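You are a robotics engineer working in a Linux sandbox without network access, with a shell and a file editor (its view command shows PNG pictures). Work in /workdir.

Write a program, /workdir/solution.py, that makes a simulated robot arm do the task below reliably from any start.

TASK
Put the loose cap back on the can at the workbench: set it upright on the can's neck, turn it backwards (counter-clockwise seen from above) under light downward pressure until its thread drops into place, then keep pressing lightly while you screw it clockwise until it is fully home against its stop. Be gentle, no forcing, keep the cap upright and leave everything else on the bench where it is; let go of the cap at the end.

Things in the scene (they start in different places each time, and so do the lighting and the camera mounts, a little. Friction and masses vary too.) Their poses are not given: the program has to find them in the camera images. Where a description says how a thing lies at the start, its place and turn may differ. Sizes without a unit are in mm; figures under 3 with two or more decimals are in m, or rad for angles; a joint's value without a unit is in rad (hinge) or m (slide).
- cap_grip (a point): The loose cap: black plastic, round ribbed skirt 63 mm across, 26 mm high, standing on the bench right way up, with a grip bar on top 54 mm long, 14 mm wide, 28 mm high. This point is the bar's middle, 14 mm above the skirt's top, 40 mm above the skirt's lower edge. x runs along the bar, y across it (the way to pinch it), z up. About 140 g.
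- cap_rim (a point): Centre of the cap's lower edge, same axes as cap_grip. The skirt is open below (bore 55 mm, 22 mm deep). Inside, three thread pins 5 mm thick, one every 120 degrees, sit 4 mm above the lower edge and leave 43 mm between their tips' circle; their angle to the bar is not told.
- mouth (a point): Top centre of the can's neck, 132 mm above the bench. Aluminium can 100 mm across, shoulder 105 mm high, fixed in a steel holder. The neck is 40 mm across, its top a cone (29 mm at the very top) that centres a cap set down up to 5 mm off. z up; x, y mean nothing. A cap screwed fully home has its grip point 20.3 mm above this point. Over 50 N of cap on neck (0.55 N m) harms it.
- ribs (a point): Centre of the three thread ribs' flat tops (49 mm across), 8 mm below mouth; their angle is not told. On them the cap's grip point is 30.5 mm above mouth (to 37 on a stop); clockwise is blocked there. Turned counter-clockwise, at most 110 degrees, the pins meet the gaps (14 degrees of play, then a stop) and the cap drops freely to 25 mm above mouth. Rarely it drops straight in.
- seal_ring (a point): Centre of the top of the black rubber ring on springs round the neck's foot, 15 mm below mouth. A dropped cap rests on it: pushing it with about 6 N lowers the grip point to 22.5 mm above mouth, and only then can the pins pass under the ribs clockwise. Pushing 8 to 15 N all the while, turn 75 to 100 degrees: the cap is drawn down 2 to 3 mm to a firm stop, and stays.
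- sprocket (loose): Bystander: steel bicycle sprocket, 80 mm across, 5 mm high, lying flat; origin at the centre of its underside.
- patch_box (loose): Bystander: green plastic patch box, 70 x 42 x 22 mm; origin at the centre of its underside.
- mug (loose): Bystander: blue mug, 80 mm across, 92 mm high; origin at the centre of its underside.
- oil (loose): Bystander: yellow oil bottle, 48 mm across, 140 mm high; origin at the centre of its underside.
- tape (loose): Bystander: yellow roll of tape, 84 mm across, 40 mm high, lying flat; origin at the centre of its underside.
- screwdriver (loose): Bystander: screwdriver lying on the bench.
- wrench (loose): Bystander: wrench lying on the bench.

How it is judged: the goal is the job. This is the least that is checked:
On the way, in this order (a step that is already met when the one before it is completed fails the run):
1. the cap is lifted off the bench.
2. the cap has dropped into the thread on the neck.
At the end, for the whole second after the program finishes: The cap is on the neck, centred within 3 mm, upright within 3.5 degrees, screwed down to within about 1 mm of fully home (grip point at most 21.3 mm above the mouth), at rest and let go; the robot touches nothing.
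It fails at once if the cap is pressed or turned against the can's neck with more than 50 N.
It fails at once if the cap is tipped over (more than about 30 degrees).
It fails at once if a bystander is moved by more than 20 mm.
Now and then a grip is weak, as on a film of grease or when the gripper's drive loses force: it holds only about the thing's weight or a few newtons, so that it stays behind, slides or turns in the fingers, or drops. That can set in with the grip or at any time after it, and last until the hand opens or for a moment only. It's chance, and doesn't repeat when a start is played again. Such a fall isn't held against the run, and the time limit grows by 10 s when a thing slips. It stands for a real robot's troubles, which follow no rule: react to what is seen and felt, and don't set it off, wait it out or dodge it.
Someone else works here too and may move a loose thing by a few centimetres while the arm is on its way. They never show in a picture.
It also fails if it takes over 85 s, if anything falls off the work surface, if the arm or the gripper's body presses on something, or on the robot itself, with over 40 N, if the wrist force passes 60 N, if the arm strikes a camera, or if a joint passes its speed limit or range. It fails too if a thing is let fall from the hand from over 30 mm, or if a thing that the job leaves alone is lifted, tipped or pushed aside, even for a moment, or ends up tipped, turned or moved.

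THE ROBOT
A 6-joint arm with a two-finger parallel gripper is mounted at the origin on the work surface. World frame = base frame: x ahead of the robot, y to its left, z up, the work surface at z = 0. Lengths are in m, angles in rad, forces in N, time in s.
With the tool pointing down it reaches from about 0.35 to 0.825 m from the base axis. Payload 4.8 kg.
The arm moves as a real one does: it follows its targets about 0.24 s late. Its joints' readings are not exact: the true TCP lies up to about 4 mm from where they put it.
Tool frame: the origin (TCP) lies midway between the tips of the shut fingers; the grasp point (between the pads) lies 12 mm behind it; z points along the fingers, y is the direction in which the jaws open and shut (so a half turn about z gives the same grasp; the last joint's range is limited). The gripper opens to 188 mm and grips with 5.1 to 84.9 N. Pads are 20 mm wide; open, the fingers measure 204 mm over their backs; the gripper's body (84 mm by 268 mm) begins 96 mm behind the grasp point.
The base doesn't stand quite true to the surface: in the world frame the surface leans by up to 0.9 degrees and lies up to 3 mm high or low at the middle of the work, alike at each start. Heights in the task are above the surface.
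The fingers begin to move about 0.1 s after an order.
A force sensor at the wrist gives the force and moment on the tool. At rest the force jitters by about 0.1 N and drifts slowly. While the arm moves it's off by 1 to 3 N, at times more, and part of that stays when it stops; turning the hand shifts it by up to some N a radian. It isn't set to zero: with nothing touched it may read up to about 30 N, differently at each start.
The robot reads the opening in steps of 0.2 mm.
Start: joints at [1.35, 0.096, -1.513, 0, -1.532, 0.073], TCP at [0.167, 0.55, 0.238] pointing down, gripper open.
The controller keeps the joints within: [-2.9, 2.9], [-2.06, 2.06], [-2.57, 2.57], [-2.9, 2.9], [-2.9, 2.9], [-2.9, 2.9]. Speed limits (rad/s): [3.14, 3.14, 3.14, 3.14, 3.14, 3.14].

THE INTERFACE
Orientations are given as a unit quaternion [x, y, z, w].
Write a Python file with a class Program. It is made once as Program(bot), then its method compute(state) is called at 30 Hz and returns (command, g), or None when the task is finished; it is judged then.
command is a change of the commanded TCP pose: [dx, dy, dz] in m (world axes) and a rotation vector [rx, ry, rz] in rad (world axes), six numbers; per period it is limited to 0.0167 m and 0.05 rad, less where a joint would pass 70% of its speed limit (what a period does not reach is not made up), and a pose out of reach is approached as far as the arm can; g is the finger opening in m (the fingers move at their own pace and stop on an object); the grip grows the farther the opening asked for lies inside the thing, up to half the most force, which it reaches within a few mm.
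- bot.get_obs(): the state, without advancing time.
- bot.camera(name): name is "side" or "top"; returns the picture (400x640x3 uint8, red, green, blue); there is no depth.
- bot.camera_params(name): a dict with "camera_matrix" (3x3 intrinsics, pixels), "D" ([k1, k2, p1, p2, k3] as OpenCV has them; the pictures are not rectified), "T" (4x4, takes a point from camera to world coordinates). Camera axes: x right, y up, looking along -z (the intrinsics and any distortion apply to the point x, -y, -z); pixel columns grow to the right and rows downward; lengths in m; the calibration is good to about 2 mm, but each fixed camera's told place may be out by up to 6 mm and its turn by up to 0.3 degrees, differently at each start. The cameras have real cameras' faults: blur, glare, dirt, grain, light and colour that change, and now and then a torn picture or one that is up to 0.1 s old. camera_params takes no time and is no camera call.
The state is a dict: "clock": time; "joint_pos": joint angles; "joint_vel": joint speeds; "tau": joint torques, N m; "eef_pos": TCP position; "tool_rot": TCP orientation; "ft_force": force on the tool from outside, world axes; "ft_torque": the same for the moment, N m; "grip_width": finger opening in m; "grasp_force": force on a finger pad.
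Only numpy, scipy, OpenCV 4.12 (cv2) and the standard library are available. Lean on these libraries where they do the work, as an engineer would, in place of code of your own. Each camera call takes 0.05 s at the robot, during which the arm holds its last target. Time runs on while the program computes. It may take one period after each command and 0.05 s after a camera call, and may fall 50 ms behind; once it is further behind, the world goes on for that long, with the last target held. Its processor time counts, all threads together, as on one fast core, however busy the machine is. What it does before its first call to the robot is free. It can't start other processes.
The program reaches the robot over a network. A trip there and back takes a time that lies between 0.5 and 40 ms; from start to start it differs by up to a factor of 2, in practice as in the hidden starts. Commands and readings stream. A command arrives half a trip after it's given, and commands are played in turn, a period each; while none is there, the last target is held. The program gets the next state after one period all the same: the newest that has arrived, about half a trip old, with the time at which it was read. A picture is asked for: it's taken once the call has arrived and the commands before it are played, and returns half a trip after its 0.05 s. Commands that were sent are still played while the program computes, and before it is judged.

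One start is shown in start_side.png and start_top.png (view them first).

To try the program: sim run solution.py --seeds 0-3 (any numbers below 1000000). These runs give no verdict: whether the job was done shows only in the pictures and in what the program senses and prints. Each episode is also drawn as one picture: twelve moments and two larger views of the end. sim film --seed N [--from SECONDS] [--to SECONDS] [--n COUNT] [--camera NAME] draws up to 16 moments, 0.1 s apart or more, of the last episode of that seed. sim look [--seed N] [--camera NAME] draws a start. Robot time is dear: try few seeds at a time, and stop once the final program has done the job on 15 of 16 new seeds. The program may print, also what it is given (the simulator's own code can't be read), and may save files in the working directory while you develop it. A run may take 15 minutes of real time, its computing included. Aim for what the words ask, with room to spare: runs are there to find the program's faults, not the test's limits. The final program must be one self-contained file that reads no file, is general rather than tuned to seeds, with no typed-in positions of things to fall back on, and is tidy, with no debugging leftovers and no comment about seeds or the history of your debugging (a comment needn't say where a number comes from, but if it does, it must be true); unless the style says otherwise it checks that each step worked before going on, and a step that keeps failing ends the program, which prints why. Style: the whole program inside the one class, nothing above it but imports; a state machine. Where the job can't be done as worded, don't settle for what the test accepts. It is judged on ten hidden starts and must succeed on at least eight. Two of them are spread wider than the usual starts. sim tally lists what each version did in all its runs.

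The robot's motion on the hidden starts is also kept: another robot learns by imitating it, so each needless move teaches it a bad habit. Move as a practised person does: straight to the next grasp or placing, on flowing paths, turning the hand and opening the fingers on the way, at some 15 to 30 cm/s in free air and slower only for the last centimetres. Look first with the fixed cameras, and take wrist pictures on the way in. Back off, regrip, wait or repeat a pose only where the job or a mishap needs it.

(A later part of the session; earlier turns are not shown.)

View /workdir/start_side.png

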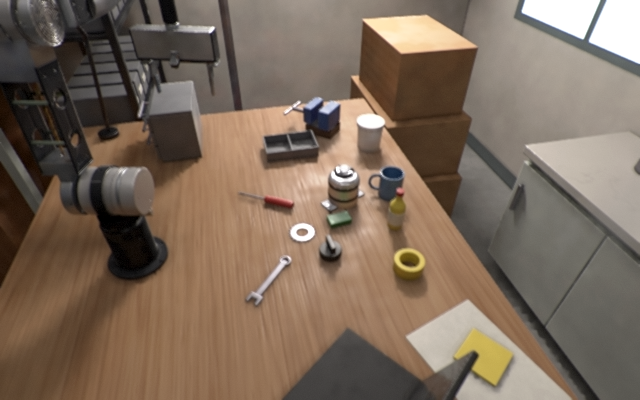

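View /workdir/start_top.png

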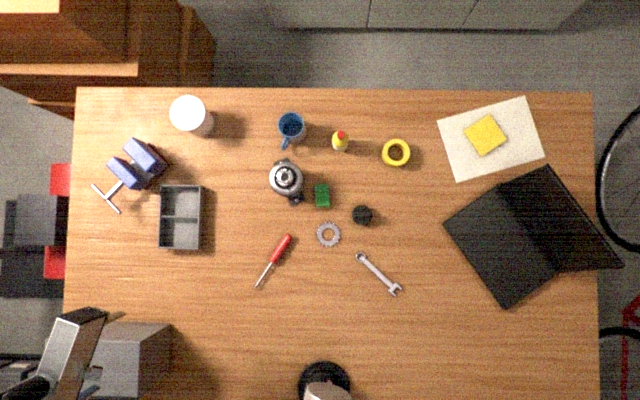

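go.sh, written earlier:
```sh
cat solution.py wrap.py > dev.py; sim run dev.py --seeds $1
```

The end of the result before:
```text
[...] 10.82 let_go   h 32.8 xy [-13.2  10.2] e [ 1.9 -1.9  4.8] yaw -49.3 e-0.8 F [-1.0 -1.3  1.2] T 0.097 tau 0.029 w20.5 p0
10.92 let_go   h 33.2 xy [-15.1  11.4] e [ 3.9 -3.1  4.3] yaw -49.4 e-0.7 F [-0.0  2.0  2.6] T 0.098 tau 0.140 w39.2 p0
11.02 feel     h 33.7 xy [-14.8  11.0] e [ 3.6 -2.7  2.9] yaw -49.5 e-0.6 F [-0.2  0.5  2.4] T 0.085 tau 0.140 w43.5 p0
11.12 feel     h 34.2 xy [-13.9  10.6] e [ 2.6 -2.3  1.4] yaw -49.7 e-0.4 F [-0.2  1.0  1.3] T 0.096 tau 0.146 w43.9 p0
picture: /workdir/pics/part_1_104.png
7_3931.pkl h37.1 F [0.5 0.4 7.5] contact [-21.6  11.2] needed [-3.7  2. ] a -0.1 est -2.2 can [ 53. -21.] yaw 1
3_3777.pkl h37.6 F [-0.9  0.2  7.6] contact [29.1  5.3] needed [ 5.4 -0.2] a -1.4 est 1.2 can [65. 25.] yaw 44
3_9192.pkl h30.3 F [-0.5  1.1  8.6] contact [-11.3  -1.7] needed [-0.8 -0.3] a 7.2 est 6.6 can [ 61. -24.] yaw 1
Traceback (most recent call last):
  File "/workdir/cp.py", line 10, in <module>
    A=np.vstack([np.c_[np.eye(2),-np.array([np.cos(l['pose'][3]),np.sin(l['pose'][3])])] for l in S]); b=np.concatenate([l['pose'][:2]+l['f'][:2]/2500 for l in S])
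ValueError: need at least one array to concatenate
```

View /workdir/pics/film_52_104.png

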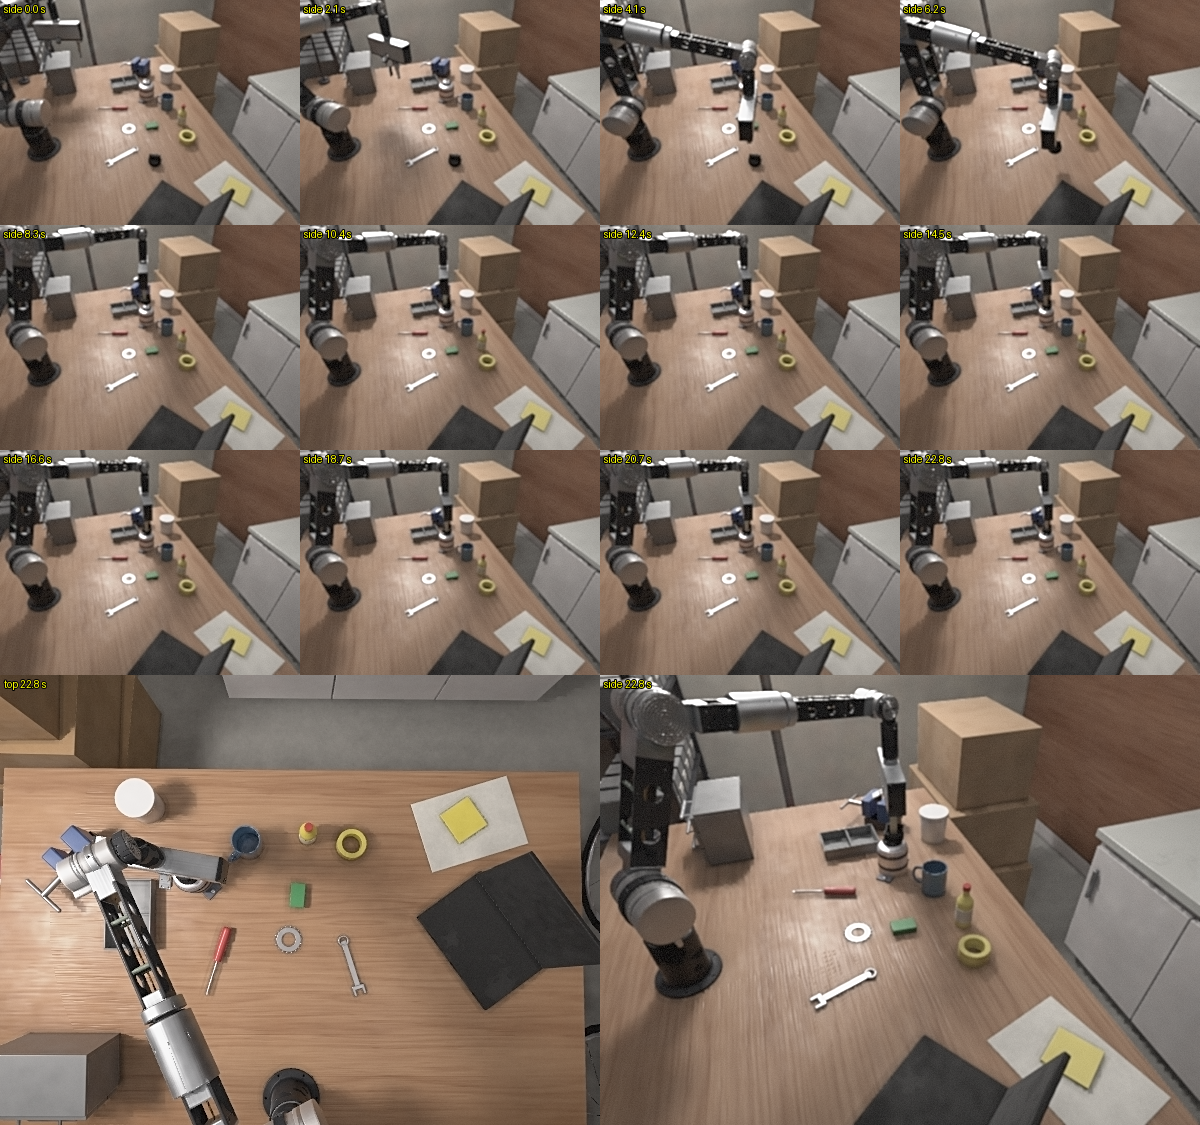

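```bash
cd /workdir && cat -n solution.py | sed -n 1,380p
```

```bash
cd /workdir && cat -n solution.py | sed -n 380,760p; cat go.sh wrap.py show.py
```

```text
     1	import cv2
     2	import numpy as np
     3	from scipy.ndimage import maximum_filter
     4	from scipy.signal.windows import tukey
     5	from scipy.spatial.transform import Rotation
     6	
     7	
     8	class Program:
     9	    """Puts the cap back on the can. A state machine: each state is a method, run once a period.
    10	
    11	    look -> approach -> close -> carry -> lower -> settle -> load -> screw -> release -> leave,
    12	    where settle goes by way of centre and unscrew until the thread has dropped in.
    13	    After a mishap: reopen or withdraw on the bench; back_off, let_go -> feel -> regrip on the neck.
    14	
    15	    A pose is (x, y, z, yaw) of the TCP as the arm reads it; yaw is the direction
    16	    of the tool's x axis, which lies along the bar of a held cap.
    17	    """
    18	
    19	    DT = 1 / 30
    20	    LAG = 0.24
    21	    # The robot's calibration, as measured: the bench plane z = BENCH . (1, x, y); how far the
    22	    # controller's first target lies from the first reading; and how far (outwards, leftwards)
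    23	    # the fingertips stand from where the picture of the gripper's body puts them.
    24	    BENCH = np.array([0.0012, 0.0063, -0.0110])
    25	    FIRST_SHIFT = np.array([0.0008, -0.0012, 0.0033])
    26	    FIRST_TILT = np.array([-0.0041, -0.0025, 0.0])
    27	    TIP_SHIFT = np.array([-0.0020, 0.0018])
    28	    SENSOR = 0.215       # the wrist sensor above the TCP
    29	
    30	    MOUTH = 0.132        # above the bench
    31	    GRIP = 0.040         # the cap's grip point above its rim
    32	    SKIRT = 0.026        # the skirt's top above the rim
    33	    TIP = 0.0275         # the fingertips above the rim when gripping
    34	    CLEAR = 0.165        # above everything in the way
    35	    DROPPED = 0.027      # grip point above the mouth: below this the pins are in the gaps
    36	    PERCHED = 0.0371     # above this the cap stands off centre, on a stop or on the mouth
    37	    TOO_HIGH = 0.0395    # and above this, once centred, it has slid in the fingers
    38	    OPENING = 0.052
    39	    SPEED = 0.27
    40	    WRIST_RANGE = 2.75
    41	    TRIES = 5
    42	    PATIENCE = 25.0      # s in one state
    43	
    44	    def __init__(self, bot):
    45	        cv2.setNumThreads(1)
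    46	        self.bot = bot
    47	        self.normal = np.array([-self.BENCH[1], -self.BENCH[2], 1.0])
    48	        self.lean = Rotation.align_vectors([self.normal], [[0, 0, 1]])[0]
    49	        self.cams = {name: bot.camera_params(name) for name in ("top", "side")}
    50	        self.target = None
    51	        self.plan = np.zeros((0, 4))
    52	        self.opening = 0.188
    53	        self.wrenches = []
    54	        self.tare = np.zeros(3)
    55	        self.weak_ticks = 0
    56	        self.can_top = None
    57	        self.running = 0.36      # N m that the last joint needs to keep the cap turning
    58	        self.most_torque = 0.0
    59	        self.failures = {}
    60	        self.enter(self.look)
    61	
    62	    def compute(self, state):
    63	        self.sense(state)
    64	        self.ticks += 1
    65	        if self.ticks * self.DT > self.PATIENCE:
    66	            print(f"Giving up: the step '{self.state.__name__}' does not come to an end.")
    67	            return None
    68	        self.state()
    69	        if self.state is None:
    70	            return None
    71	        if len(self.plan):
    72	            self.target = self.target + self.plan[0]
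    73	            self.plan = self.plan[1:]
    74	        self.lagged += (self.target - self.lagged) * self.DT / self.LAG
    75	        return self.command(), self.opening
    76	
    77	    def enter(self, state):
    78	        self.state, self.ticks = state, 0
    79	
    80	    def retry(self, why, state):
    81	        """Counts a failure and goes on in a state, or ends the program if it keeps failing."""
    82	        self.failures[why] = self.failures.get(why, 0) + 1
    83	        if self.failures[why] >= self.TRIES:
    84	            print(f"Giving up: {why}, {self.TRIES} times.")
    85	            state = None
    86	        else:
    87	            print(f"{self.clock:.1f} s: {why}; trying again.")
    88	        self.enter(state)
    89	
    90	    # ---------------------------------------------------------------- states
    91	
    92	    def look(self):
    93	        """Finds the can and the cap in both cameras and sets off for the cap."""
    94	        images = {name: self.picture(name, 3) for name in self.cams}
    95	        caps, cans = self.candidates(images["top"])
    96	        if self.can_top is None:
    97	            can = self.find(images, cans, self.locate_can, 0.0, 7)
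    98	            if can is None:
    99	                return self.retry("the can is not to be seen", self.look)
   100	            self.can_top = self.locate_can("top", images["top"], can["top"], 2)[0]
   101	            self.can = self.can_top.copy()
   102	            self.disparity = can.get("side", self.can_top) - self.can_top
   103	            self.bare_shine = self.neck_shine(images["top"])
   104	        elif self.neck_shine(images["top"]) < 0.6 * self.bare_shine:
   105	            return self.head_for_neck(images)
   106	        cap = self.find(images, caps, self.locate_cap, self.disparity, 3)
   107	        if cap is None:
   108	            return self.retry("the cap is not to be seen", self.look)
   109	        fits = {name: self.locate_cap(name, images[name], cap[name], 2, 18) for name in cap}
   110	        self.cap_top = fits["top"][0]
   111	        self.cap_side, self.cap_score = None, 0.0
   112	        self.cap = self.cap_top.copy()
   113	        if "side" in fits:
   114	            self.cap_side, self.cap_score = fits["side"][0], fits["side"][1].max()
   115	            self.cap += 0.4 * (self.cap_side - self.cap_top)
   116	        self.last_view = images["side"]
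   117	        self.bar = self.bar_yaw(sum(scores for _, scores in fits.values()))
   118	        self.head_for_cap()
   119	
   120	    def approach(self):
   121	        """Comes down round the bar, checking on the way that the cap is still there."""
   122	        above = self.pose[2] - self.on_bench(self.cap)[2]
   123	        if not self.checked and above < 0.128 and np.linalg.norm(self.pose[:2] - self.cap) < 0.05:
   124	            self.checked = True
   125	            self.check_cap()
   126	        elif self.ticks > 8 and above > self.TIP + 0.004 and self.force[2] > (7 if above < 0.07 else 14):
   127	            self.halt()
   128	            self.retry("the fingers came down on something", self.withdraw)
   129	        elif above > 0.07:
   130	            self.zero_sensor()
   131	        elif not len(self.plan) and (above < self.TIP + 0.003 or self.speed < 0.002):
   132	            self.enter(self.close)
   133	
   134	    def close(self):
   135	        """Grips the bar; meanwhile the top camera shows where the hand stands over the cap."""
   136	        self.opening = 0.0
   137	        if self.ticks == 4:
   138	            error = self.hand_error()
   139	            self.camera_error = self.cap_top - self.cap if error is None else error
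   140	        elif self.ticks > 4 and self.firm():
   141	            self.hang = self.pose[2] - self.on_bench(self.pose)[2]
   142	            self.offset = self.along_bar(self.on_bench(self.cap_top - self.camera_error, self.hang))
   143	            self.can = self.can_top - self.camera_error
   144	            self.head_for_can()
   145	        elif self.ticks > 16 and 0.012 < self.width < 0.0155:
   146	            self.retry("the grip on the bar is weak", self.reopen)
   147	        elif self.ticks > 24:
   148	            self.retry("the fingers missed the bar", self.withdraw)
   149	
   150	    def reopen(self):
   151	        """Opens the hand and takes the bar anew, coming down again if the hand has left it behind."""
   152	        self.opening = self.OPENING
   153	        if self.width > 0.035 and not len(self.plan):
   154	            above = self.pose[2] - self.on_bench(self.cap)[2]
   155	            if above < self.TIP + 0.003:
   156	                self.enter(self.close)
   157	            elif above > 0.1 and self.ticks > 10:
   158	                self.head_for_cap(self.target[2])
   159	            elif self.target[2] < 0.12:
   160	                self.stroke([0, 0, 0.125 - self.target[2], 0], 0.6)
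   161	
   162	    def withdraw(self):
   163	        """Takes the arm out of the cameras' way."""
   164	        if self.ticks == 1:
   165	            self.opening = self.OPENING
   166	            self.travel(self.home, self.home[2], 0.15)
   167	        elif not len(self.plan) and self.speed < 0.1:
   168	            self.enter(self.look)
   169	
   170	    def carry(self):
   171	        """Takes the cap over the neck; as the hand slows there, the top camera corrects the aim."""
   172	        if self.width < 0.008:
   173	            self.halt()
   174	            near = np.linalg.norm(self.pose[:2] - self.cap) < 0.04
   175	            self.retry("the cap slipped out of the fingers", self.reopen if near else self.withdraw)
   176	        elif np.linalg.norm(self.pose[:2] - self.goal()[:2]) < 0.004 and self.speed < 0.04:
   177	            self.zero_sensor()
   178	            error = self.hand_error()
   179	            if error is not None and np.linalg.norm(error - self.camera_error) < 0.012:
   180	                move = 0.6 * (self.camera_error - error)
   181	                self.can = self.can + move
   182	                self.stroke([*move, 0, 0], 0.3)
   183	            self.start_on_neck(self.pose[3])
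   184	            self.enter(self.lower)
   185	
   186	    def lower(self):
   187	        """Sets the cap down until it touches."""
   188	        if self.width < 0.008:
   189	            self.retry("the cap fell on to the neck", self.let_go)
   190	        elif self.force[2] > 3.0 or self.height() < 0.029:
   191	            self.plan = np.zeros((0, 4))
   192	            self.target[2] = self.lagged[2] = max(self.target[2], self.pose[2] - 0.002)
   193	            self.untouched = np.mean(self.wrenches[:6], axis=0)
   194	            self.enter(self.settle)
   195	        elif len(self.plan) < 5:
   196	            self.target[:3] -= 0.011 * self.DT * self.normal
   197	
   198	    def settle(self):
   199	        """Lets the cap sink as far as it will under light pressure."""
   200	        if self.troubled():
   201	            return
   202	        self.press(6.5 if self.height() > 0.029 else 11.0)
   203	        if self.height() < self.DROPPED:
   204	            if self.gap_yaw is None:
   205	                self.gap_yaw = self.pose[3]
   206	            self.offset += 0.5 * (self.along_bar(self.on_bench(self.can, self.MOUTH)) - self.offset)
   207	            self.enter(self.load)
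   208	        elif self.ticks > 5 and self.force[2] > 4.5 and self.speed < 0.003:
   209	            if self.height() < self.level - 0.004 and self.pose[3] > self.back_from + 0.02:
   210	                # A cap that has slid in the fingers may be in the gaps by now, with a stop close ahead.
   211	                self.wary_until = self.pose[3] + 0.28
   212	            self.level = self.height()
   213	            if self.level > self.PERCHED and self.untouched is not None:
   214	                self.towards = self.contact_direction()
   215	                self.enter(self.centre)
   216	            elif self.level > self.TOO_HIGH:
   217	                self.retry("the cap sits too high", self.let_go)
   218	            else:
   219	                self.enter(self.unscrew)
   220	            self.untouched = None
   221	        elif self.ticks > 150:
   222	            self.retry("the cap does not come to rest", self.let_go)
   223	
   224	    def centre(self):
   225	        """Slides a perched cap towards the side it rests on, until it goes down over the neck."""
   226	        if self.troubled():
   227	            return
   228	        self.press(5.0, give=False)
   229	        self.target[:2] += 0.009 * self.DT * self.towards
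   230	        if self.force[2] < 2.0 or self.height() < self.level - 0.001:
   231	            self.target[:2] = self.lagged[:2] = self.pose[:2] + 0.002 * self.towards
   232	            self.enter(self.settle)
   233	        elif self.force[:2] @ self.towards < -8.0 or self.ticks > 60:
   234	            self.target[:2] = self.lagged[:2] = self.pose[:2]
   235	            self.enter(self.settle)
   236	
   237	    def unscrew(self):
   238	        """Turns backwards under light pressure until the cap gives way downwards."""
   239	        if self.troubled():
   240	            return
   241	        self.press(6.0)
   242	        # Between the ribs' and the stops' heights the cap is off centre, and may meet a stop unwarned.
   243	        rate = 0.15 if self.target[3] < self.wary_until else 0.3 if 0.0312 < self.level < 0.036 else 0.6
   244	        rate = min(0.12 * self.ticks, rate)
   245	        self.spin(rate * self.DT)
   246	        if self.force[2] < 2.0 or self.height() < self.level - 0.001:
   247	            self.stop_turning(0.11 * rate)
   248	            self.enter(self.settle)
   249	        elif self.torque < -0.32:
   250	            self.stop_turning(0.0)
   251	            if abs(self.pose[3] - self.blocked_yaw) < 0.06:
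   252	                self.retry("the cap is blocked backwards", self.let_go)
   253	            else:
   254	                self.enter(self.settle)
   255	            self.blocked_yaw = self.pose[3]
   256	        elif self.pose[3] - self.back_from > 2.3 or self.joints[5] < -self.WRIST_RANGE:
   257	            self.stop_turning(0.0)
   258	            self.back_from = self.pose[3]
   259	            self.retry("the thread does not drop in", self.let_go)
   260	
   261	    def load(self):
   262	        """Presses the dropped cap on to the seal."""
   263	        if self.troubled():
   264	            return
   265	        self.press_seal()
   266	        if self.force[2] > 7.6:
   267	            self.enter(self.screw)
   268	        elif self.ticks > 120:
   269	            self.retry("the seal does not push back", self.let_go)
   270	
   271	    def screw(self):
   272	        """Turns clockwise under pressure, slowly where the stop may be, until the torque jumps."""
   273	        if self.troubled():
   274	            return
   275	        self.press_seal()
   276	        rate = np.interp(self.gap_yaw - self.target[3], [0.1, 0.35, 1.1, 1.37], [0.35, 0.75, 0.75, 0.12])
   277	        if self.height() > 0.023:
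   278	            rate = 0.12
   279	        self.spin(-min(0.12 * self.ticks, rate) * self.DT)
   280	        if self.ticks > 12:
   281	            self.running = min(self.running + 0.08 * np.clip(self.torque - self.running, -0.04, 0.04), 0.46)
   282	        turned = self.gap_yaw - self.pose[3]
   283	        if self.torque > self.running + (0.085 if turned > 1.15 else 0.14):
   284	            self.stop_turning(0.0)
   285	            if turned > 1.15 and self.height() < 0.0245:
   286	                print(f"{self.clock:.1f} s: at the stop after {np.degrees(turned):.0f} degrees, "
   287	                      f"{1000 * self.height():.1f} mm above the mouth.")
   288	                self.enter(self.release)
   289	            else:
   290	                self.retry("the cap stops short of home", self.back_off)
   291	        elif turned > 2.2:
   292	            self.stop_turning(0.0)
   293	            self.gap_yaw = None
   294	            self.retry("the cap meets no stop", self.let_go)
   295	        elif self.joints[5] > self.WRIST_RANGE:
   296	            self.stop_turning(0.0)
   297	            self.retry("the wrist is at its end", self.let_go)
   298	
   299	    def back_off(self):
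   300	        """Turns a blocked cap back a little, then lets it find its own seat."""
   301	        if self.ticks < 12 and self.torque > -0.32:
   302	            self.spin(0.2 * self.DT)
   303	        elif self.ticks > 18:
   304	            self.enter(self.let_go)
   305	
   306	    def release(self):
   307	        """Takes the pressure off and opens the hand."""
   308	        if self.ticks == 1:
   309	            self.stroke([0, 0, self.pose[2] + 0.008 - self.target[2], 0], 0.1)
   310	        elif self.width > 0.018:
   311	            self.stroke([0, 0, 0.065, 0], 0.65)
   312	            self.enter(self.leave)
   313	        elif self.ticks > 75:
   314	            self.retry("the hand does not open", self.release)
   315	        elif self.force[2] < 5.0 or self.ticks > 11:
   316	            self.opening = self.OPENING
   317	
   318	    def leave(self):
   319	        """Lifts the open hand clear of the cap."""
   320	        if not len(self.plan) and self.speed < 0.05:
   321	            print(f"The cap is screwed home. Most torque in the last joint: {self.most_torque:.2f} N m.")
   322	            self.enter(None)
   323	
   324	    def let_go(self):
   325	        """Frees the cap on the neck, where it levels itself; turns the hand half round if need be."""
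   326	        if self.ticks == 1:
   327	            self.halt()
   328	            self.target[2] += 0.003 if self.force[2] > 8 else 0.0
   329	            self.opening = 0.044
   330	        elif self.width > 0.036:
   331	            if self.joints[5] < -2.0 and self.gap_yaw is None or self.joints[5] > 2.4:
   332	                turn = np.pi * np.sign(self.joints[5])
   333	                self.back_from += turn
   334	                self.wary_until += turn
   335	                self.gap_yaw = None if self.gap_yaw is None else self.gap_yaw + turn
   336	                above_bar = self.on_bench(self.can, self.MOUTH + 0.066)[2]
   337	                self.travel(np.r_[self.on_bench(self.can, self.MOUTH + 0.032), self.target[3] + turn], above_bar, 0.0)
   338	            self.enter(self.feel)
   339	
   340	    def feel(self):
   341	        """Brings the open fingers down on the skirt, which tells how high the cap is."""
   342	        if len(self.plan):
   343	            self.zero_sensor()
   344	        elif self.force[2] > 4.0 and self.ticks > 4:
   345	            self.target[2] = max(self.target[2], self.pose[2] - 0.001)
   346	            self.opening = 0.0
   347	            self.enter(self.regrip)
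   348	        elif self.pose[2] < self.on_bench(self.can, self.MOUTH + 0.001)[2]:
   349	            self.retry("the cap is not on the neck", self.withdraw)
   350	        else:
   351	            self.target[2] -= 0.01 * self.DT
   352	
   353	    def regrip(self):
   354	        """Grips the bar again with the fingertips on the skirt."""
   355	        if self.ticks > 4 and self.firm():
   356	            self.hang = self.SKIRT
   357	            self.offset = self.along_bar(self.on_bench(self.can, self.MOUTH))
   358	            self.untouched = None
   359	            self.enter(self.settle)
   360	        elif self.ticks > 24 and self.width < 0.008:
   361	            self.retry("the cap is not on the neck", self.withdraw)
   362	        elif self.ticks > 24:
   363	            self.retry("no firm grip on the neck", self.let_go)
   364	
   365	    # ---------------------------------------------------------------- steps that states share
   366	
   367	    def head_for_cap(self, clear=CLEAR, lead=0.55):
   368	        """Plans the way down round the bar, by the one of its two grasps that needs less turning."""
   369	        yaws = self.bar + np.pi * np.arange(-2, 3)
   370	        yaws = yaws[np.abs(np.arctan2(self.cap[1], self.cap[0]) - yaws) < self.WRIST_RANGE]
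   371	        weight = 0.8 if np.linalg.norm(self.pose[:2] - self.cap) > 0.15 else 3.0
   372	        yaw = min(yaws, key=lambda yaw: weight * abs(yaw - self.target[3]) + abs(yaw - self.placing_yaw(yaw)))
   373	        self.travel(np.r_[self.on_bench(self.cap, self.TIP + 0.028), yaw], clear, lead)
   374	        self.stroke([0, 0, -0.028, 0], 0.85, len(self.plan) * self.DT - 0.45)
   375	        self.opening, self.checked = self.OPENING, False
   376	        self.enter(self.approach)
   377	
   378	    def check_cap(self):
   379	        """Follows the cap in the side camera if it is no longer where it was."""
   380	        if self.cap_side is None:
```

```text
   380	        if self.cap_side is None:
   381	            return
   382	        image = self.picture("side")
   383	        if self.unchanged(image, self.cap_side):
   384	            return
   385	        place, scores = self.locate_cap("side", image, self.search_cap(image, self.cap_side), 2, 18)
   386	        if scores.max() < 0.65 * self.cap_score:
   387	            self.halt()
   388	            return self.retry("the cap is gone from its place", self.withdraw)
   389	        move = place - self.cap_side
   390	        bar = self.bar_yaw(scores)
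   391	        if np.linalg.norm(move) < 0.003 and abs(np.sin(bar - self.bar)) < 0.2:
   392	            return
   393	        print(f"{self.clock:.1f} s: the cap has moved by {1000 * np.linalg.norm(move):.0f} mm.")
   394	        self.cap_side, self.cap_top, self.cap = place, self.cap_top + move, self.cap + move
   395	        self.bar, self.last_view = bar, image
   396	        self.plan = np.zeros((0, 4))
   397	        self.head_for_cap(max(self.target[2], self.on_bench(self.cap, 0.07)[2]), 0.3)
   398	        self.checked = True
   399	
   400	    def placing_yaw(self, yaw):
   401	        """The nearest turn of the hand over the can that leaves the wrist room both ways."""
   402	        bearing = np.arctan2(self.can[1], self.can[0])
   403	        return np.clip(yaw, bearing - 0.7, bearing + 0.4)
   404	
   405	    def head_for_can(self):
   406	        """Plans the way up, across and down to just above the mouth."""
   407	        yaw = self.placing_yaw(self.pose[3])
   408	        goal = np.r_[self.on_bench(self.can, self.CLEAR + self.hang), yaw]
   409	        goal[:2] -= self.offset * self.heading(yaw)
   410	        self.travel(goal, goal[2])
   411	        self.stroke([*(self.MOUTH + 0.005 - self.CLEAR) * self.normal, 0], 1.15, len(self.plan) * self.DT - 0.3)
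   412	        self.enter(self.carry)
   413	
   414	    def head_for_neck(self, images):
   415	        """Goes for a cap that has come to lie on the neck."""
   416	        scores = sum(self.locate_cap(name, images[name], self.can_top, 4, 18, self.MOUTH - 0.01)[1]
   417	                     for name in self.cams)
   418	        bearing = np.arctan2(self.can[1], self.can[0])
   419	        yaw = bearing + (self.bar_yaw(scores) - bearing + 2.0) % np.pi - 2.0
   420	        self.travel(np.r_[self.on_bench(self.can, self.MOUTH + 0.04), yaw], self.home[2])
   421	        self.start_on_neck(yaw)
   422	        self.enter(self.feel)
   423	
   424	    def start_on_neck(self, yaw):
   425	        self.back_from = yaw          # where the backward turn began
   426	        self.wary_until = -np.inf     # up to where it goes slowly
   427	        self.blocked_yaw = np.inf     # where it last met resistance
   428	        self.gap_yaw = None           # where the thread dropped in
   429	        self.level = 0.0              # the height at which the cap last came to rest
   430	
   431	    def firm(self):
   432	        return self.pinch > 25 and 0.012 < self.width < 0.0155
   433	
   434	    def troubled(self):
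   435	        """Leaves the present state on the neck if the grip fails or the cap jams."""
   436	        if self.weak_ticks > 4:
   437	            self.retry("the grip has gone weak", self.let_go)
   438	        elif np.linalg.norm(self.force) > 28:
   439	            self.retry("the cap jams on the neck", self.let_go)
   440	        else:
   441	            return False
   442	        return True
   443	
   444	    def height(self):
   445	        """The held cap's grip point above the mouth."""
   446	        return self.pose[2] - self.hang + self.GRIP - self.on_bench(self.can, self.MOUTH)[2]
   447	
   448	    def along_bar(self, point):
   449	        """How far a point lies from the TCP in the bar's direction."""
   450	        return (point[:2] - self.pose[:2]) @ self.heading(self.pose[3])
   451	
   452	    def contact_direction(self):
   453	        """From the cap's axis towards the point it rests on, by the moment that came with the touch."""
   454	        fx, fy, fz, mx, my, _ = np.mean(self.wrenches[-4:], axis=0) - self.untouched
   455	        arm = self.SENSOR + self.hang
   456	        point = np.array([-my - arm * fx, mx - arm * fy]) / fz - self.offset * self.heading(self.pose[3])
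   457	        return point / np.linalg.norm(point)
   458	
   459	    def press(self, push, give=True):
   460	        """Pushes down with a force, allowing for the move that is still under way."""
   461	        down = self.force[2] + 2500.0 * (self.lagged[2] - self.target[2])
   462	        excess = down - np.clip(down, push, push + 3.0)
   463	        self.target[2] += np.clip(0.003 * excess, -0.012, 0.012) * self.DT
   464	        if give:
   465	            self.give_way()
   466	
   467	    def press_seal(self):
   468	        """Holds the springy seal down with about 11 N, easing off once the cap is as low as home."""
   469	        lead = self.pose[2] - self.target[2]
   470	        push = np.interp(self.height() - lead, [0.0198, 0.0208], [8.6, 11.0])
   471	        down = self.force[2] + 1000.0 * max(lead, -0.002)
   472	        excess = down - np.clip(down, push, 13.0)
   473	        self.target[2] += np.clip(0.004 * excess, -0.013, 0.013) * self.DT
   474	        self.give_way()
   475	
   476	    def give_way(self):
   477	        """Lets the neck lead the cap sideways."""
   478	        force = self.force[:2] - self.limit(self.force[:2], 1.2) + 2500.0 * (self.lagged - self.target)[:2]
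   479	        self.target[:2] += self.limit(0.0016 * force, 0.008) * self.DT
   480	
   481	    def spin(self, angle):
   482	        """Turns the hand about the cap's own axis."""
   483	        yaw = self.target[3]
   484	        move = self.offset * (self.heading(yaw) - self.heading(yaw + angle))
   485	        self.target[:2] += move
   486	        self.lagged[:2] += move
   487	        self.target[3] += angle
   488	
   489	    def stop_turning(self, beyond):
   490	        self.spin(self.pose[3] + beyond - self.target[3])
   491	
   492	    # ---------------------------------------------------------------- sensing and moving
   493	
   494	    def sense(self, state):
   495	        self.joints = np.asarray(state["joint_pos"])
   496	        pose = self.pose_of(state)
   497	        if self.target is None:
   498	            self.target = pose + np.r_[self.FIRST_SHIFT, 0]
   499	            self.home, self.lagged = self.target.copy(), self.target.copy()
   500	            self.sent = (self.target[:3].copy(),
   501	                         Rotation.from_rotvec(self.FIRST_TILT) * Rotation.from_quat(state["tool_rot"]))
   502	            self.speed = 0.0
   503	        elif state["clock"] > self.clock:
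   504	            self.speed = np.linalg.norm(pose[:3] - self.pose[:3]) / (state["clock"] - self.clock)
   505	        self.pose, self.clock = pose, state["clock"]
   506	        self.width, self.pinch = state["grip_width"], state["grasp_force"]
   507	        self.weak_ticks = 0 if self.firm() else self.weak_ticks + 1
   508	        self.wrenches = self.wrenches[-14:] + [np.r_[state["ft_force"], state["ft_torque"]]]
   509	        self.force = np.mean(self.wrenches[-2:], axis=0)[:3] - self.tare
   510	        # The last joint's torque (clockwise, with its own friction) does not drift as the hand turns.
   511	        self.torque = state["tau"][5]
   512	        self.most_torque = max(self.most_torque, abs(self.torque))
   513	
   514	    @staticmethod
   515	    def pose_of(state):
   516	        x_axis = Rotation.from_quat(state["tool_rot"]).apply([1, 0, 0])
   517	        yaw = np.arctan2(x_axis[1], x_axis[0])
   518	        turns = round((state["joint_pos"][0] - state["joint_pos"][5] - yaw) / (2 * np.pi))
   519	        return np.r_[state["eef_pos"], yaw + 2 * np.pi * turns]
   520	
   521	    def zero_sensor(self):
   522	        self.tare = np.median(self.wrenches[-6:], axis=0)[:3]
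   523	
   524	    def command(self):
   525	        """The step from the pose last sent to the target, the tool square to the bench."""
   526	        position, rot = self.sent
   527	        wanted = self.lean * Rotation.from_euler("xz", [np.pi, self.target[3]])
   528	        step = self.limit(self.target[:3] - position, 0.0165)
   529	        turn = self.limit((wanted * rot.inv()).as_rotvec(), 0.049)
   530	        self.sent = position + step, Rotation.from_rotvec(turn) * rot
   531	        return np.r_[step, turn]
   532	
   533	    @staticmethod
   534	    def limit(vector, most):
   535	        return vector * min(1.0, most / max(np.linalg.norm(vector), 1e-12))
   536	
   537	    @staticmethod
   538	    def heading(yaw):
   539	        return np.array([np.cos(yaw), np.sin(yaw)])
   540	
   541	    def on_bench(self, xy, height=0.0):
   542	        """The point at a height above the bench's point xy."""
   543	        return np.r_[xy[:2], self.BENCH @ [1, xy[0], xy[1]]] + height * self.normal
   544	
   545	    def stroke(self, delta, seconds, delay=0.0, bow=(0, 0)):
   546	        """Adds a smooth move to the plan, bowed out sideways; moves that overlap in time blend."""
   547	        first, count = round(max(delay, 0) / self.DT), max(round(seconds / self.DT), 1)
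   548	        speed = tukey(count + 2, min(1.0, 0.7 / seconds))[1:-1]
   549	        share = np.r_[0, np.cumsum(speed)] / speed.sum()
   550	        path = np.outer(share, delta) + np.outer(4 * share * (1 - share), [*bow, 0, 0])
   551	        missing = max(first + count - len(self.plan), 0)
   552	        self.plan = np.vstack([self.plan, np.zeros((missing, 4))])
   553	        self.plan[first:first + count] += np.diff(path, axis=0)
   554	
   555	    def goal(self):
   556	        return self.target + self.plan.sum(axis=0)
   557	
   558	    def halt(self):
   559	        self.plan = np.zeros((0, 4))
   560	        self.target = self.pose.copy()
   561	
   562	    def duration(self, distance, turn=0.0):
   563	        return max(abs(distance) / self.SPEED, abs(turn) / 1.1, 0.1) + 0.35
   564	
   565	    def travel(self, goal, clear, lead=0.55):
   566	        """Plans one arch to a pose: to the height clear, across, and down; lead rounds its corners."""
   567	        start = self.goal()
   568	        x, y, z, yaw = goal - start
   569	        rise, sink = max(clear - start[2], 0.0), min(clear - start[2], 0.0)
   570	        delay = 0.0
   571	        if rise > 0:
   572	            self.stroke([0, 0, rise, 0], self.duration(rise))
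   573	            delay = max(self.duration(rise) - lead, 0.0)
   574	        across = self.duration(np.hypot(x, y), yaw)
   575	        self.stroke([x, y, sink, yaw], across, delay, self.bow(start[:2], goal[:2]))
   576	        down = z - rise - sink
   577	        if abs(down) > 1e-6:
   578	            self.stroke([0, 0, down, 0], self.duration(down) + 0.15, delay + across - 0.8 * lead)
   579	
   580	    @staticmethod
   581	    def bow(start, end):
   582	        """How far a straight way must bend outwards to stay clear of the arm's inner limit."""
   583	        share = np.linspace(0.1, 0.9, 17)[:, None]
   584	        least = min(0.41, np.linalg.norm(start), np.linalg.norm(end))
   585	        lacking = least - np.linalg.norm(start + share * (end - start), axis=1, keepdims=True)
   586	        middle = (start + end) / 2
   587	        return max(np.max(lacking / (4 * share * (1 - share))), 0.0) * middle / np.linalg.norm(middle)
   588	
   589	    # ---------------------------------------------------------------- cameras
   590	
   591	    def picture(self, name, count=1):
   592	        """One picture, or the median of three, which drops grain and torn pictures."""
   593	        if count == 1:
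   594	            return self.bot.camera(name)
   595	        a, b, c = [self.bot.camera(name) for _ in range(3)]
   596	        return np.maximum(np.minimum(a, b), np.minimum(np.maximum(a, b), c))
   597	
   598	    def eye(self, name):
   599	        return self.cams[name]["T"][:3, 3]
   600	
   601	    def project(self, name, points):
   602	        cam = self.cams[name]
   603	        local = (np.asarray(points) - self.eye(name)) @ cam["T"][:3, :3] * [1, -1, -1]
   604	        x, y = local[..., 0] / local[..., 2], local[..., 1] / local[..., 2]
   605	        k1, k2, p1, p2, k3 = cam["D"]
   606	        r2 = x * x + y * y
   607	        radial = 1 + r2 * (k1 + r2 * (k2 + r2 * k3))
   608	        u = x * radial + 2 * p1 * x * y + p2 * (r2 + 2 * x * x)
   609	        v = y * radial + 2 * p2 * x * y + p1 * (r2 + 2 * y * y)
   610	        k = cam["camera_matrix"]
   611	        return np.stack([k[0, 0] * u + k[0, 2], k[1, 1] * v + k[1, 2]], axis=-1)
   612	
   613	    def shifted(self, name, point, pixels):
   614	        """How far (x, y) a point must move along the bench to shift by some pixels."""
   615	        along = np.array([[1, 0, self.BENCH[1]], [0, 1, self.BENCH[2]]])
   616	        slope = (self.project(name, point + 1e-4 * along) - self.project(name, point)).T / 1e-4
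   617	        return np.linalg.solve(slope, pixels)
   618	
   619	    def overhead(self, name, image, x, y, height):
   620	        """The picture laid on a grid at a height above the bench."""
   621	        z = self.BENCH[0] + self.BENCH[1] * x + self.BENCH[2] * y + height
   622	        pixels = self.project(name, np.dstack([x, y, z])).astype(np.float32)
   623	        return cv2.remap(image, pixels, None, cv2.INTER_LINEAR).astype(np.float32)
   624	
   625	    def candidates(self, image):
   626	        """Likely places of the cap (a dark, grey disc) and the can (a dark ring) in the top picture."""
   627	        step = 0.004
   628	        x, y = np.meshgrid(np.arange(0.25, 0.88, step), np.arange(-0.52, 0.52, step), indexing="ij")
   629	        reachable = (np.hypot(x, y) > 0.33) & (np.hypot(x, y) < 0.83) & (np.abs(y) < 0.48)
   630	        u, v = np.meshgrid(*[np.arange(-12, 13) * step] * 2)
   631	
   632	        def mean(plane, inner, outer, sector=True):
   633	            kernel = ((np.hypot(u, v) >= inner) & (np.hypot(u, v) < outer) & sector).astype(np.float32)
   634	            return cv2.filter2D(plane, -1, kernel / kernel.sum())
   635	
   636	        quarters = [(u * a >= 0) & (v * b >= 0) for a in (-1, 1) for b in (-1, 1)]
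   637	        red, _, blue = cv2.split(np.log(self.overhead("top", image, x, y, self.SKIRT) + 10))
   638	        wood = 2 * red - blue
   639	        around = np.sort([mean(wood, 0.036, 0.046, q) for q in quarters], axis=0)[:2].mean(axis=0)
   640	        inside = np.max([mean(wood, 0, 0.027, q) for q in quarters], axis=0)
   641	        tint = np.maximum(np.abs(mean(red - blue, 0, 0.034)) - 0.15, 0)
   642	        grey = np.log(self.overhead("top", image, x, y, 0.117).mean(axis=2) + 10)
   643	        ring = np.minimum(mean(grey, 0.008, 0.02), mean(grey, 0.034, 0.044)) - mean(grey, 0.024, 0.031)
   644	        return (self.peaks(around - inside - 3 * tint, x, y, reachable, 8),
   645	                self.peaks(ring, x, y, reachable, 8))
   646	
   647	    def find(self, images, spots, locate, disparity, reach):
   648	        """Where each camera sees a thing, at the spot that fits best; None if none fits.
   649	
   650	        The side camera should see it disparity away from where the top camera does.
   651	        """
   652	        best, found = 1.1, None
   653	        for xy, contrast in spots:
   654	            top, top_scores = locate("top", images["top"], xy, 4)
   655	            if top_scores.max() < 0.38:
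   656	                continue
   657	            side, side_scores = locate("side", images["side"], top + disparity, reach)
   658	            places = {"top": top}
   659	            if side_scores.max() > 0.4 and np.linalg.norm(side - top) < 0.03:
   660	                places["side"] = side
   661	            rating = top_scores.max() + (side_scores.max() if "side" in places else 0.35) + 0.5 * contrast
   662	            if rating > best:
   663	                best, found = rating, places
   664	            if best > 1.55:
   665	                break
   666	        return found
   667	
   668	    def neck_shine(self, image):
   669	        """How bright the can's neck is against its shoulder in the top picture; a cap darkens it."""
   670	        x, y = np.meshgrid(*[np.arange(-0.046, 0.046, 0.002)] * 2, indexing="ij")
   671	        grey = self.overhead("top", image, x + self.can_top[0], y + self.can_top[1], 0.12).mean(axis=2)
   672	        radius = np.hypot(x, y)
   673	        return grey[abs(radius - 0.016) < 0.004].mean() / grey[abs(radius - 0.041) < 0.004].mean()
   674	
   675	    def unchanged(self, image, xy):
   676	        """Whether a place in the side picture looks as it did when the cap was last seen."""
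   677	        point = self.on_bench(xy, 0.02)
   678	        size = 24 + int(0.075 * self.cams["side"]["camera_matrix"][0, 0] / np.linalg.norm(point - self.eye("side")))
   679	        patches = [cv2.getRectSubPix(view, (size, size), tuple(self.project("side", point)))[..., 0]
   680	                   for view in (self.last_view, image)]
   681	        before, now = [self.edges(np.sqrt(patch + np.float32(8)), 0.9) for patch in patches]
   682	        likeness = cv2.matchTemplate(now[9:-9, 9:-9], before[12:-12, 12:-12], cv2.TM_CCOEFF_NORMED)
   683	        return likeness[3, 3] > 0.7 and likeness[3, 3] == likeness.max()
   684	
   685	    def search_cap(self, image, near):
   686	        """Where in the side picture a cap has come to stand within some centimetres of a place."""
   687	        x, y = np.meshgrid(*[centre + np.arange(-0.15, 0.15, 0.004) for centre in near], indexing="ij")
   688	        red, _, blue = cv2.split(np.log(self.overhead("side", image, x, y, 0.015) + 10))
   689	        wood = 2 * red - blue
   690	        score = cv2.GaussianBlur(wood, (0, 0), 9) - cv2.GaussianBlur(wood, (0, 0), 4)
   691	        spots = self.peaks(score, x, y, np.hypot(x - near[0], y - near[1]) < 0.09, 4)
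   692	        spots = [near] + [xy for xy, _ in spots if not self.unchanged(image, xy)][:2]
   693	        fits = [self.locate_cap("side", image, xy, 6) for xy in spots]
   694	        return max(fits, key=lambda fit: fit[1].max())[0]
   695	
   696	    @staticmethod
   697	    def peaks(score, x, y, allowed, count):
   698	        """The highest local maxima of a score on a grid: (place, score)."""
   699	        rows, cols = np.nonzero((score == maximum_filter(score, 11)) & allowed)
   700	        order = np.argsort(-score[rows, cols])[:count]
   701	        return [(np.array([x[i, j], y[i, j]]), score[i, j]) for i, j in zip(rows[order], cols[order])]
   702	
   703	    def locate_can(self, name, image, xy, reach):
   704	        shape = self.lathe([(50, 18, 50, 27, 0), (50.5, 27, 50.5, 37, 1), (50, 37, 50, 70, 0),
   705	                            (50.5, 70, 50.5, 80, 1), (50, 80, 50, 94, 2), (50, 94, 44, 95, 3),
   706	                            (44, 95, 32, 109, 4), (32, 109, 32, 117, 5), (26, 120, 26, 124, 6),
   707	                            (20, 124, 14.5, 132, 7), (10.5, 132, 10.5, 132, 8)])
   708	        shift, scores = self.match(name, image, [shape], self.on_bench(xy), reach)
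   709	        return xy + self.shifted(name, self.on_bench(xy, 0.11), shift), scores
   710	
   711	    def locate_cap(self, name, image, xy, reach, turns=8, base=0.0):
   712	        """The cap's place near xy, and a score for each of some turns of its bar."""
   713	        origin = self.on_bench(xy, base)
   714	        skirt = self.lathe([(31.5, 0, 31.5, 26, 0), (31.5, 26, 31.5, 26, 1)])
   715	        shapes = []
   716	        for yaw in np.arange(turns) * np.pi / turns:
   717	            whole, face, top = self.block((-27, 27), (-7, 7), (26, 54), yaw, self.eye(name) - origin)
   718	            shapes.append(skirt + [(whole, 2), (face, 3), (top, 4)])
   719	        shift, scores = self.match(name, image, shapes, origin, reach)
   720	        return xy + self.shifted(name, self.on_bench(xy, base + self.SKIRT), shift), scores
   721	
   722	    def bar_yaw(self, scores):
   723	        best = int(np.argmax(scores))
   724	        return (best - 1 + self.peak(np.roll(scores, 1 - best)[:3])) * np.pi / len(scores)
   725	
   726	    def hand_error(self):
   727	        """How far (x, y) from its reading the top camera sees the hand; None if it cannot tell."""
   728	        image = self.picture("top")
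   729	        state = self.bot.get_obs()
   730	        tcp, yaw = np.asarray(state["eef_pos"]), self.pose_of(state)[3]
   731	        middle = tcp + 0.19 * self.normal
   732	        view = self.eye("top") - middle
   733	        near = 1 if view[:2] @ self.heading(yaw + np.pi / 2) > 0 else -1
   734	        far_end, body, near_end = [self.block((-25, 25), sorted(near * np.array(span)), (128, 214), yaw, view)
   735	                                   for span in ((-133, -129), (-129, 129), (129, 133))]
   736	        shape = [(far_end[0], 0), (body[0], 1), (body[2], 2), (near_end[0], 3), (near_end[1], 4)]
   737	        shape = [(self.lean.apply(points), shade) for points, shade in shape]
   738	        # The wrist and the forearm hide part of the gripper's body.
   739	        bearing, pitch = state["joint_pos"][0], np.pi / 2 + state["joint_pos"][4]
   740	        left = np.r_[self.heading(bearing + np.pi / 2), 0]
   741	        back = np.r_[-np.cos(pitch) * self.heading(bearing), np.sin(pitch)]
   742	        wrist = tcp + 0.35 * self.normal
   743	        hidden = [(middle, wrist, 0.033), (wrist - 0.005 * left, wrist + 0.07 * left, 0.048),
   744	                  (wrist + 0.045 * left, wrist + 0.045 * left + 0.3 * back, 0.034)]
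   745	        shift, scores = self.match("top", image, [shape], tcp, 7, hidden)
   746	        if scores[0] < 0.3 or np.abs(shift).max() > 6.5:
   747	            return None
   748	        return self.shifted("top", middle, shift) + self.TIP_SHIFT @ [self.heading(bearing), left[:2]]
   749	
   750	    # A shape is a list of convex pieces, back to front: (corner points, index of its shade).
   751	
   752	    @staticmethod
   753	    def lathe(rows):
   754	        """Stacked cones from rows of (radius, height, radius, height, shade), in mm."""
   755	        angle = np.linspace(0, 2 * np.pi, 24, endpoint=False)
   756	        unit = np.c_[np.cos(angle), np.sin(angle), np.ones(24)] / 1000
   757	        return [(np.vstack([unit * [r0, r0, z0], unit * [r1, r1, z1]]), shade)
   758	                for r0, z0, r1, z1, shade in rows]
   759	
   760	    def block(self, xs, ys, zs, yaw, view):
cat solution.py wrap.py > dev.py; sim run dev.py --seeds $1

import pickle as _pk, time as _t
_P=Program
class Program(_P):
    def __init__(s,bot):
        s._log=[]; s._pics=[]; s._he=[]
        super().__init__(bot)
    def picture(s,name,count=1):
        im=super().picture(name,count); s._pics.append((s.state.__name__,name,s.bot.get_obs(),s.pose.copy(),im,getattr(s,'hang',0))); return im
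    def hand_error(s):
        e=super().hand_error(); s._he.append((s.state.__name__,s.pose.copy(),e)); print('hand',s.state.__name__,None if e is None else (e*1000).round(1),round(s._sc,2),'yaw %.0f'%np.degrees(s.pose[3])); return e
    def unchanged(s,im,xy):
        if xy is not s.cap_side: return super().unchanged(im,xy)
        m=cv2.matchTemplate; z=[]
        def f(*a):
            z.append(m(*a)); return z[-1]
        cv2.matchTemplate=f; r=super().unchanged(im,xy); cv2.matchTemplate=m
        print('check %.1f'%s.clock,r,'%.2f %.2f'%(z[0][3,3],z[0].max()),end='; '); return r
    def match(s,*a,**k):
        r=super().match(*a,**k); s._sc=float(r[1].max()); return r
    def compute(s,st):
        if not s._log: s._id=int(abs(st['ft_force'][0])*1000)
        n=s.state.__name__; t=_t.process_time()
        try: r=super().compute(st)
        except Exception:
            import traceback; print(traceback.format_exc()); r=None
        h=s.height() if hasattr(s,'hang') else 0
        s._log.append(dict(st,state=n,target=s.target.copy(),pose=s.pose.copy(),f=s.force.copy(),tq=s.torque,h=h,cpu=_t.process_time()-t,g=s.opening))
        if r is None:
            keep={k:v for k,v in s.__dict__.items() if isinstance(v,(float,int,np.ndarray,np.floating))}
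            _pk.dump(dict(log=s._log,pics=s._pics,p=s.cams,v=keep,he=s._he),open('/workdir/r/%d_%d.pkl'%(_t.time()*10,s._id),'wb'))
            o=[];last=None
            for l in s._log:
                if l['state']!=last: o.append('%s@%.1f(h%.1f y%.0f)'%(l['state'],l['clock'],l['h']*1000,np.degrees(l['pose'][3]))); last=l['state']
            C=[l for l in s._log if l['state'] in('centre','settle','unscrew','load','screw','confirm','release','back_off')]
            S=[l['f'][2] for l in C if l['state']=='screw']
            if S: print('tau %.2f..%.2f  Fscrew %.1f..%.1f Fz %.1f..%.1f Flat %.1f minpinch %.0f'%(min(l['tq'] for l in C),max(l['tq'] for l in C),min(S),max(S),min(l['f'][2] for l in C),max(l['f'][2] for l in C),max(np.hypot(*l['f'][:2]) for l in C),min(l['grasp_force'] for l in s._log if l['state'] in('carry','lower','settle','unscrew','screw'))))
            print(s._id,' '.join(o),'a=%.1f'%(1000*getattr(s,'offset',0)))
        return r
import pickle,sys,glob,numpy as np
np.set_printoptions(precision=1,suppress=True,linewidth=200,floatmode='fixed')
f=sorted(glob.glob('r/*_%s.pkl'%sys.argv[1]))[-1]; d=pickle.load(open(f,'rb')); L=d['log']
t0,t1,k=float(sys.argv[2]),float(sys.argv[3]),int(sys.argv[4])
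ref=np.r_[d['v']['can'],0]
for l in [l for l in L if t0<=l['clock']<=t1][::k]:
    print('%.2f %-8s h%5.1f'%(l['clock'],l['state'],l['h']*1000),'xy',(l['pose'][:2]-ref[:2])*1000,'e',(l['target']-l['pose'])[:3]*1000,'yaw %.1f e%.1f'%(np.degrees(l['pose'][3]),np.degrees(l['target'][3]-l['pose'][3])),'F',l['f'],'T %.3f tau %.3f w%.1f p%.0f'%(l['ft_torque'][2],l['tq'],l['grip_width']*1000,l['grasp_force']))
```

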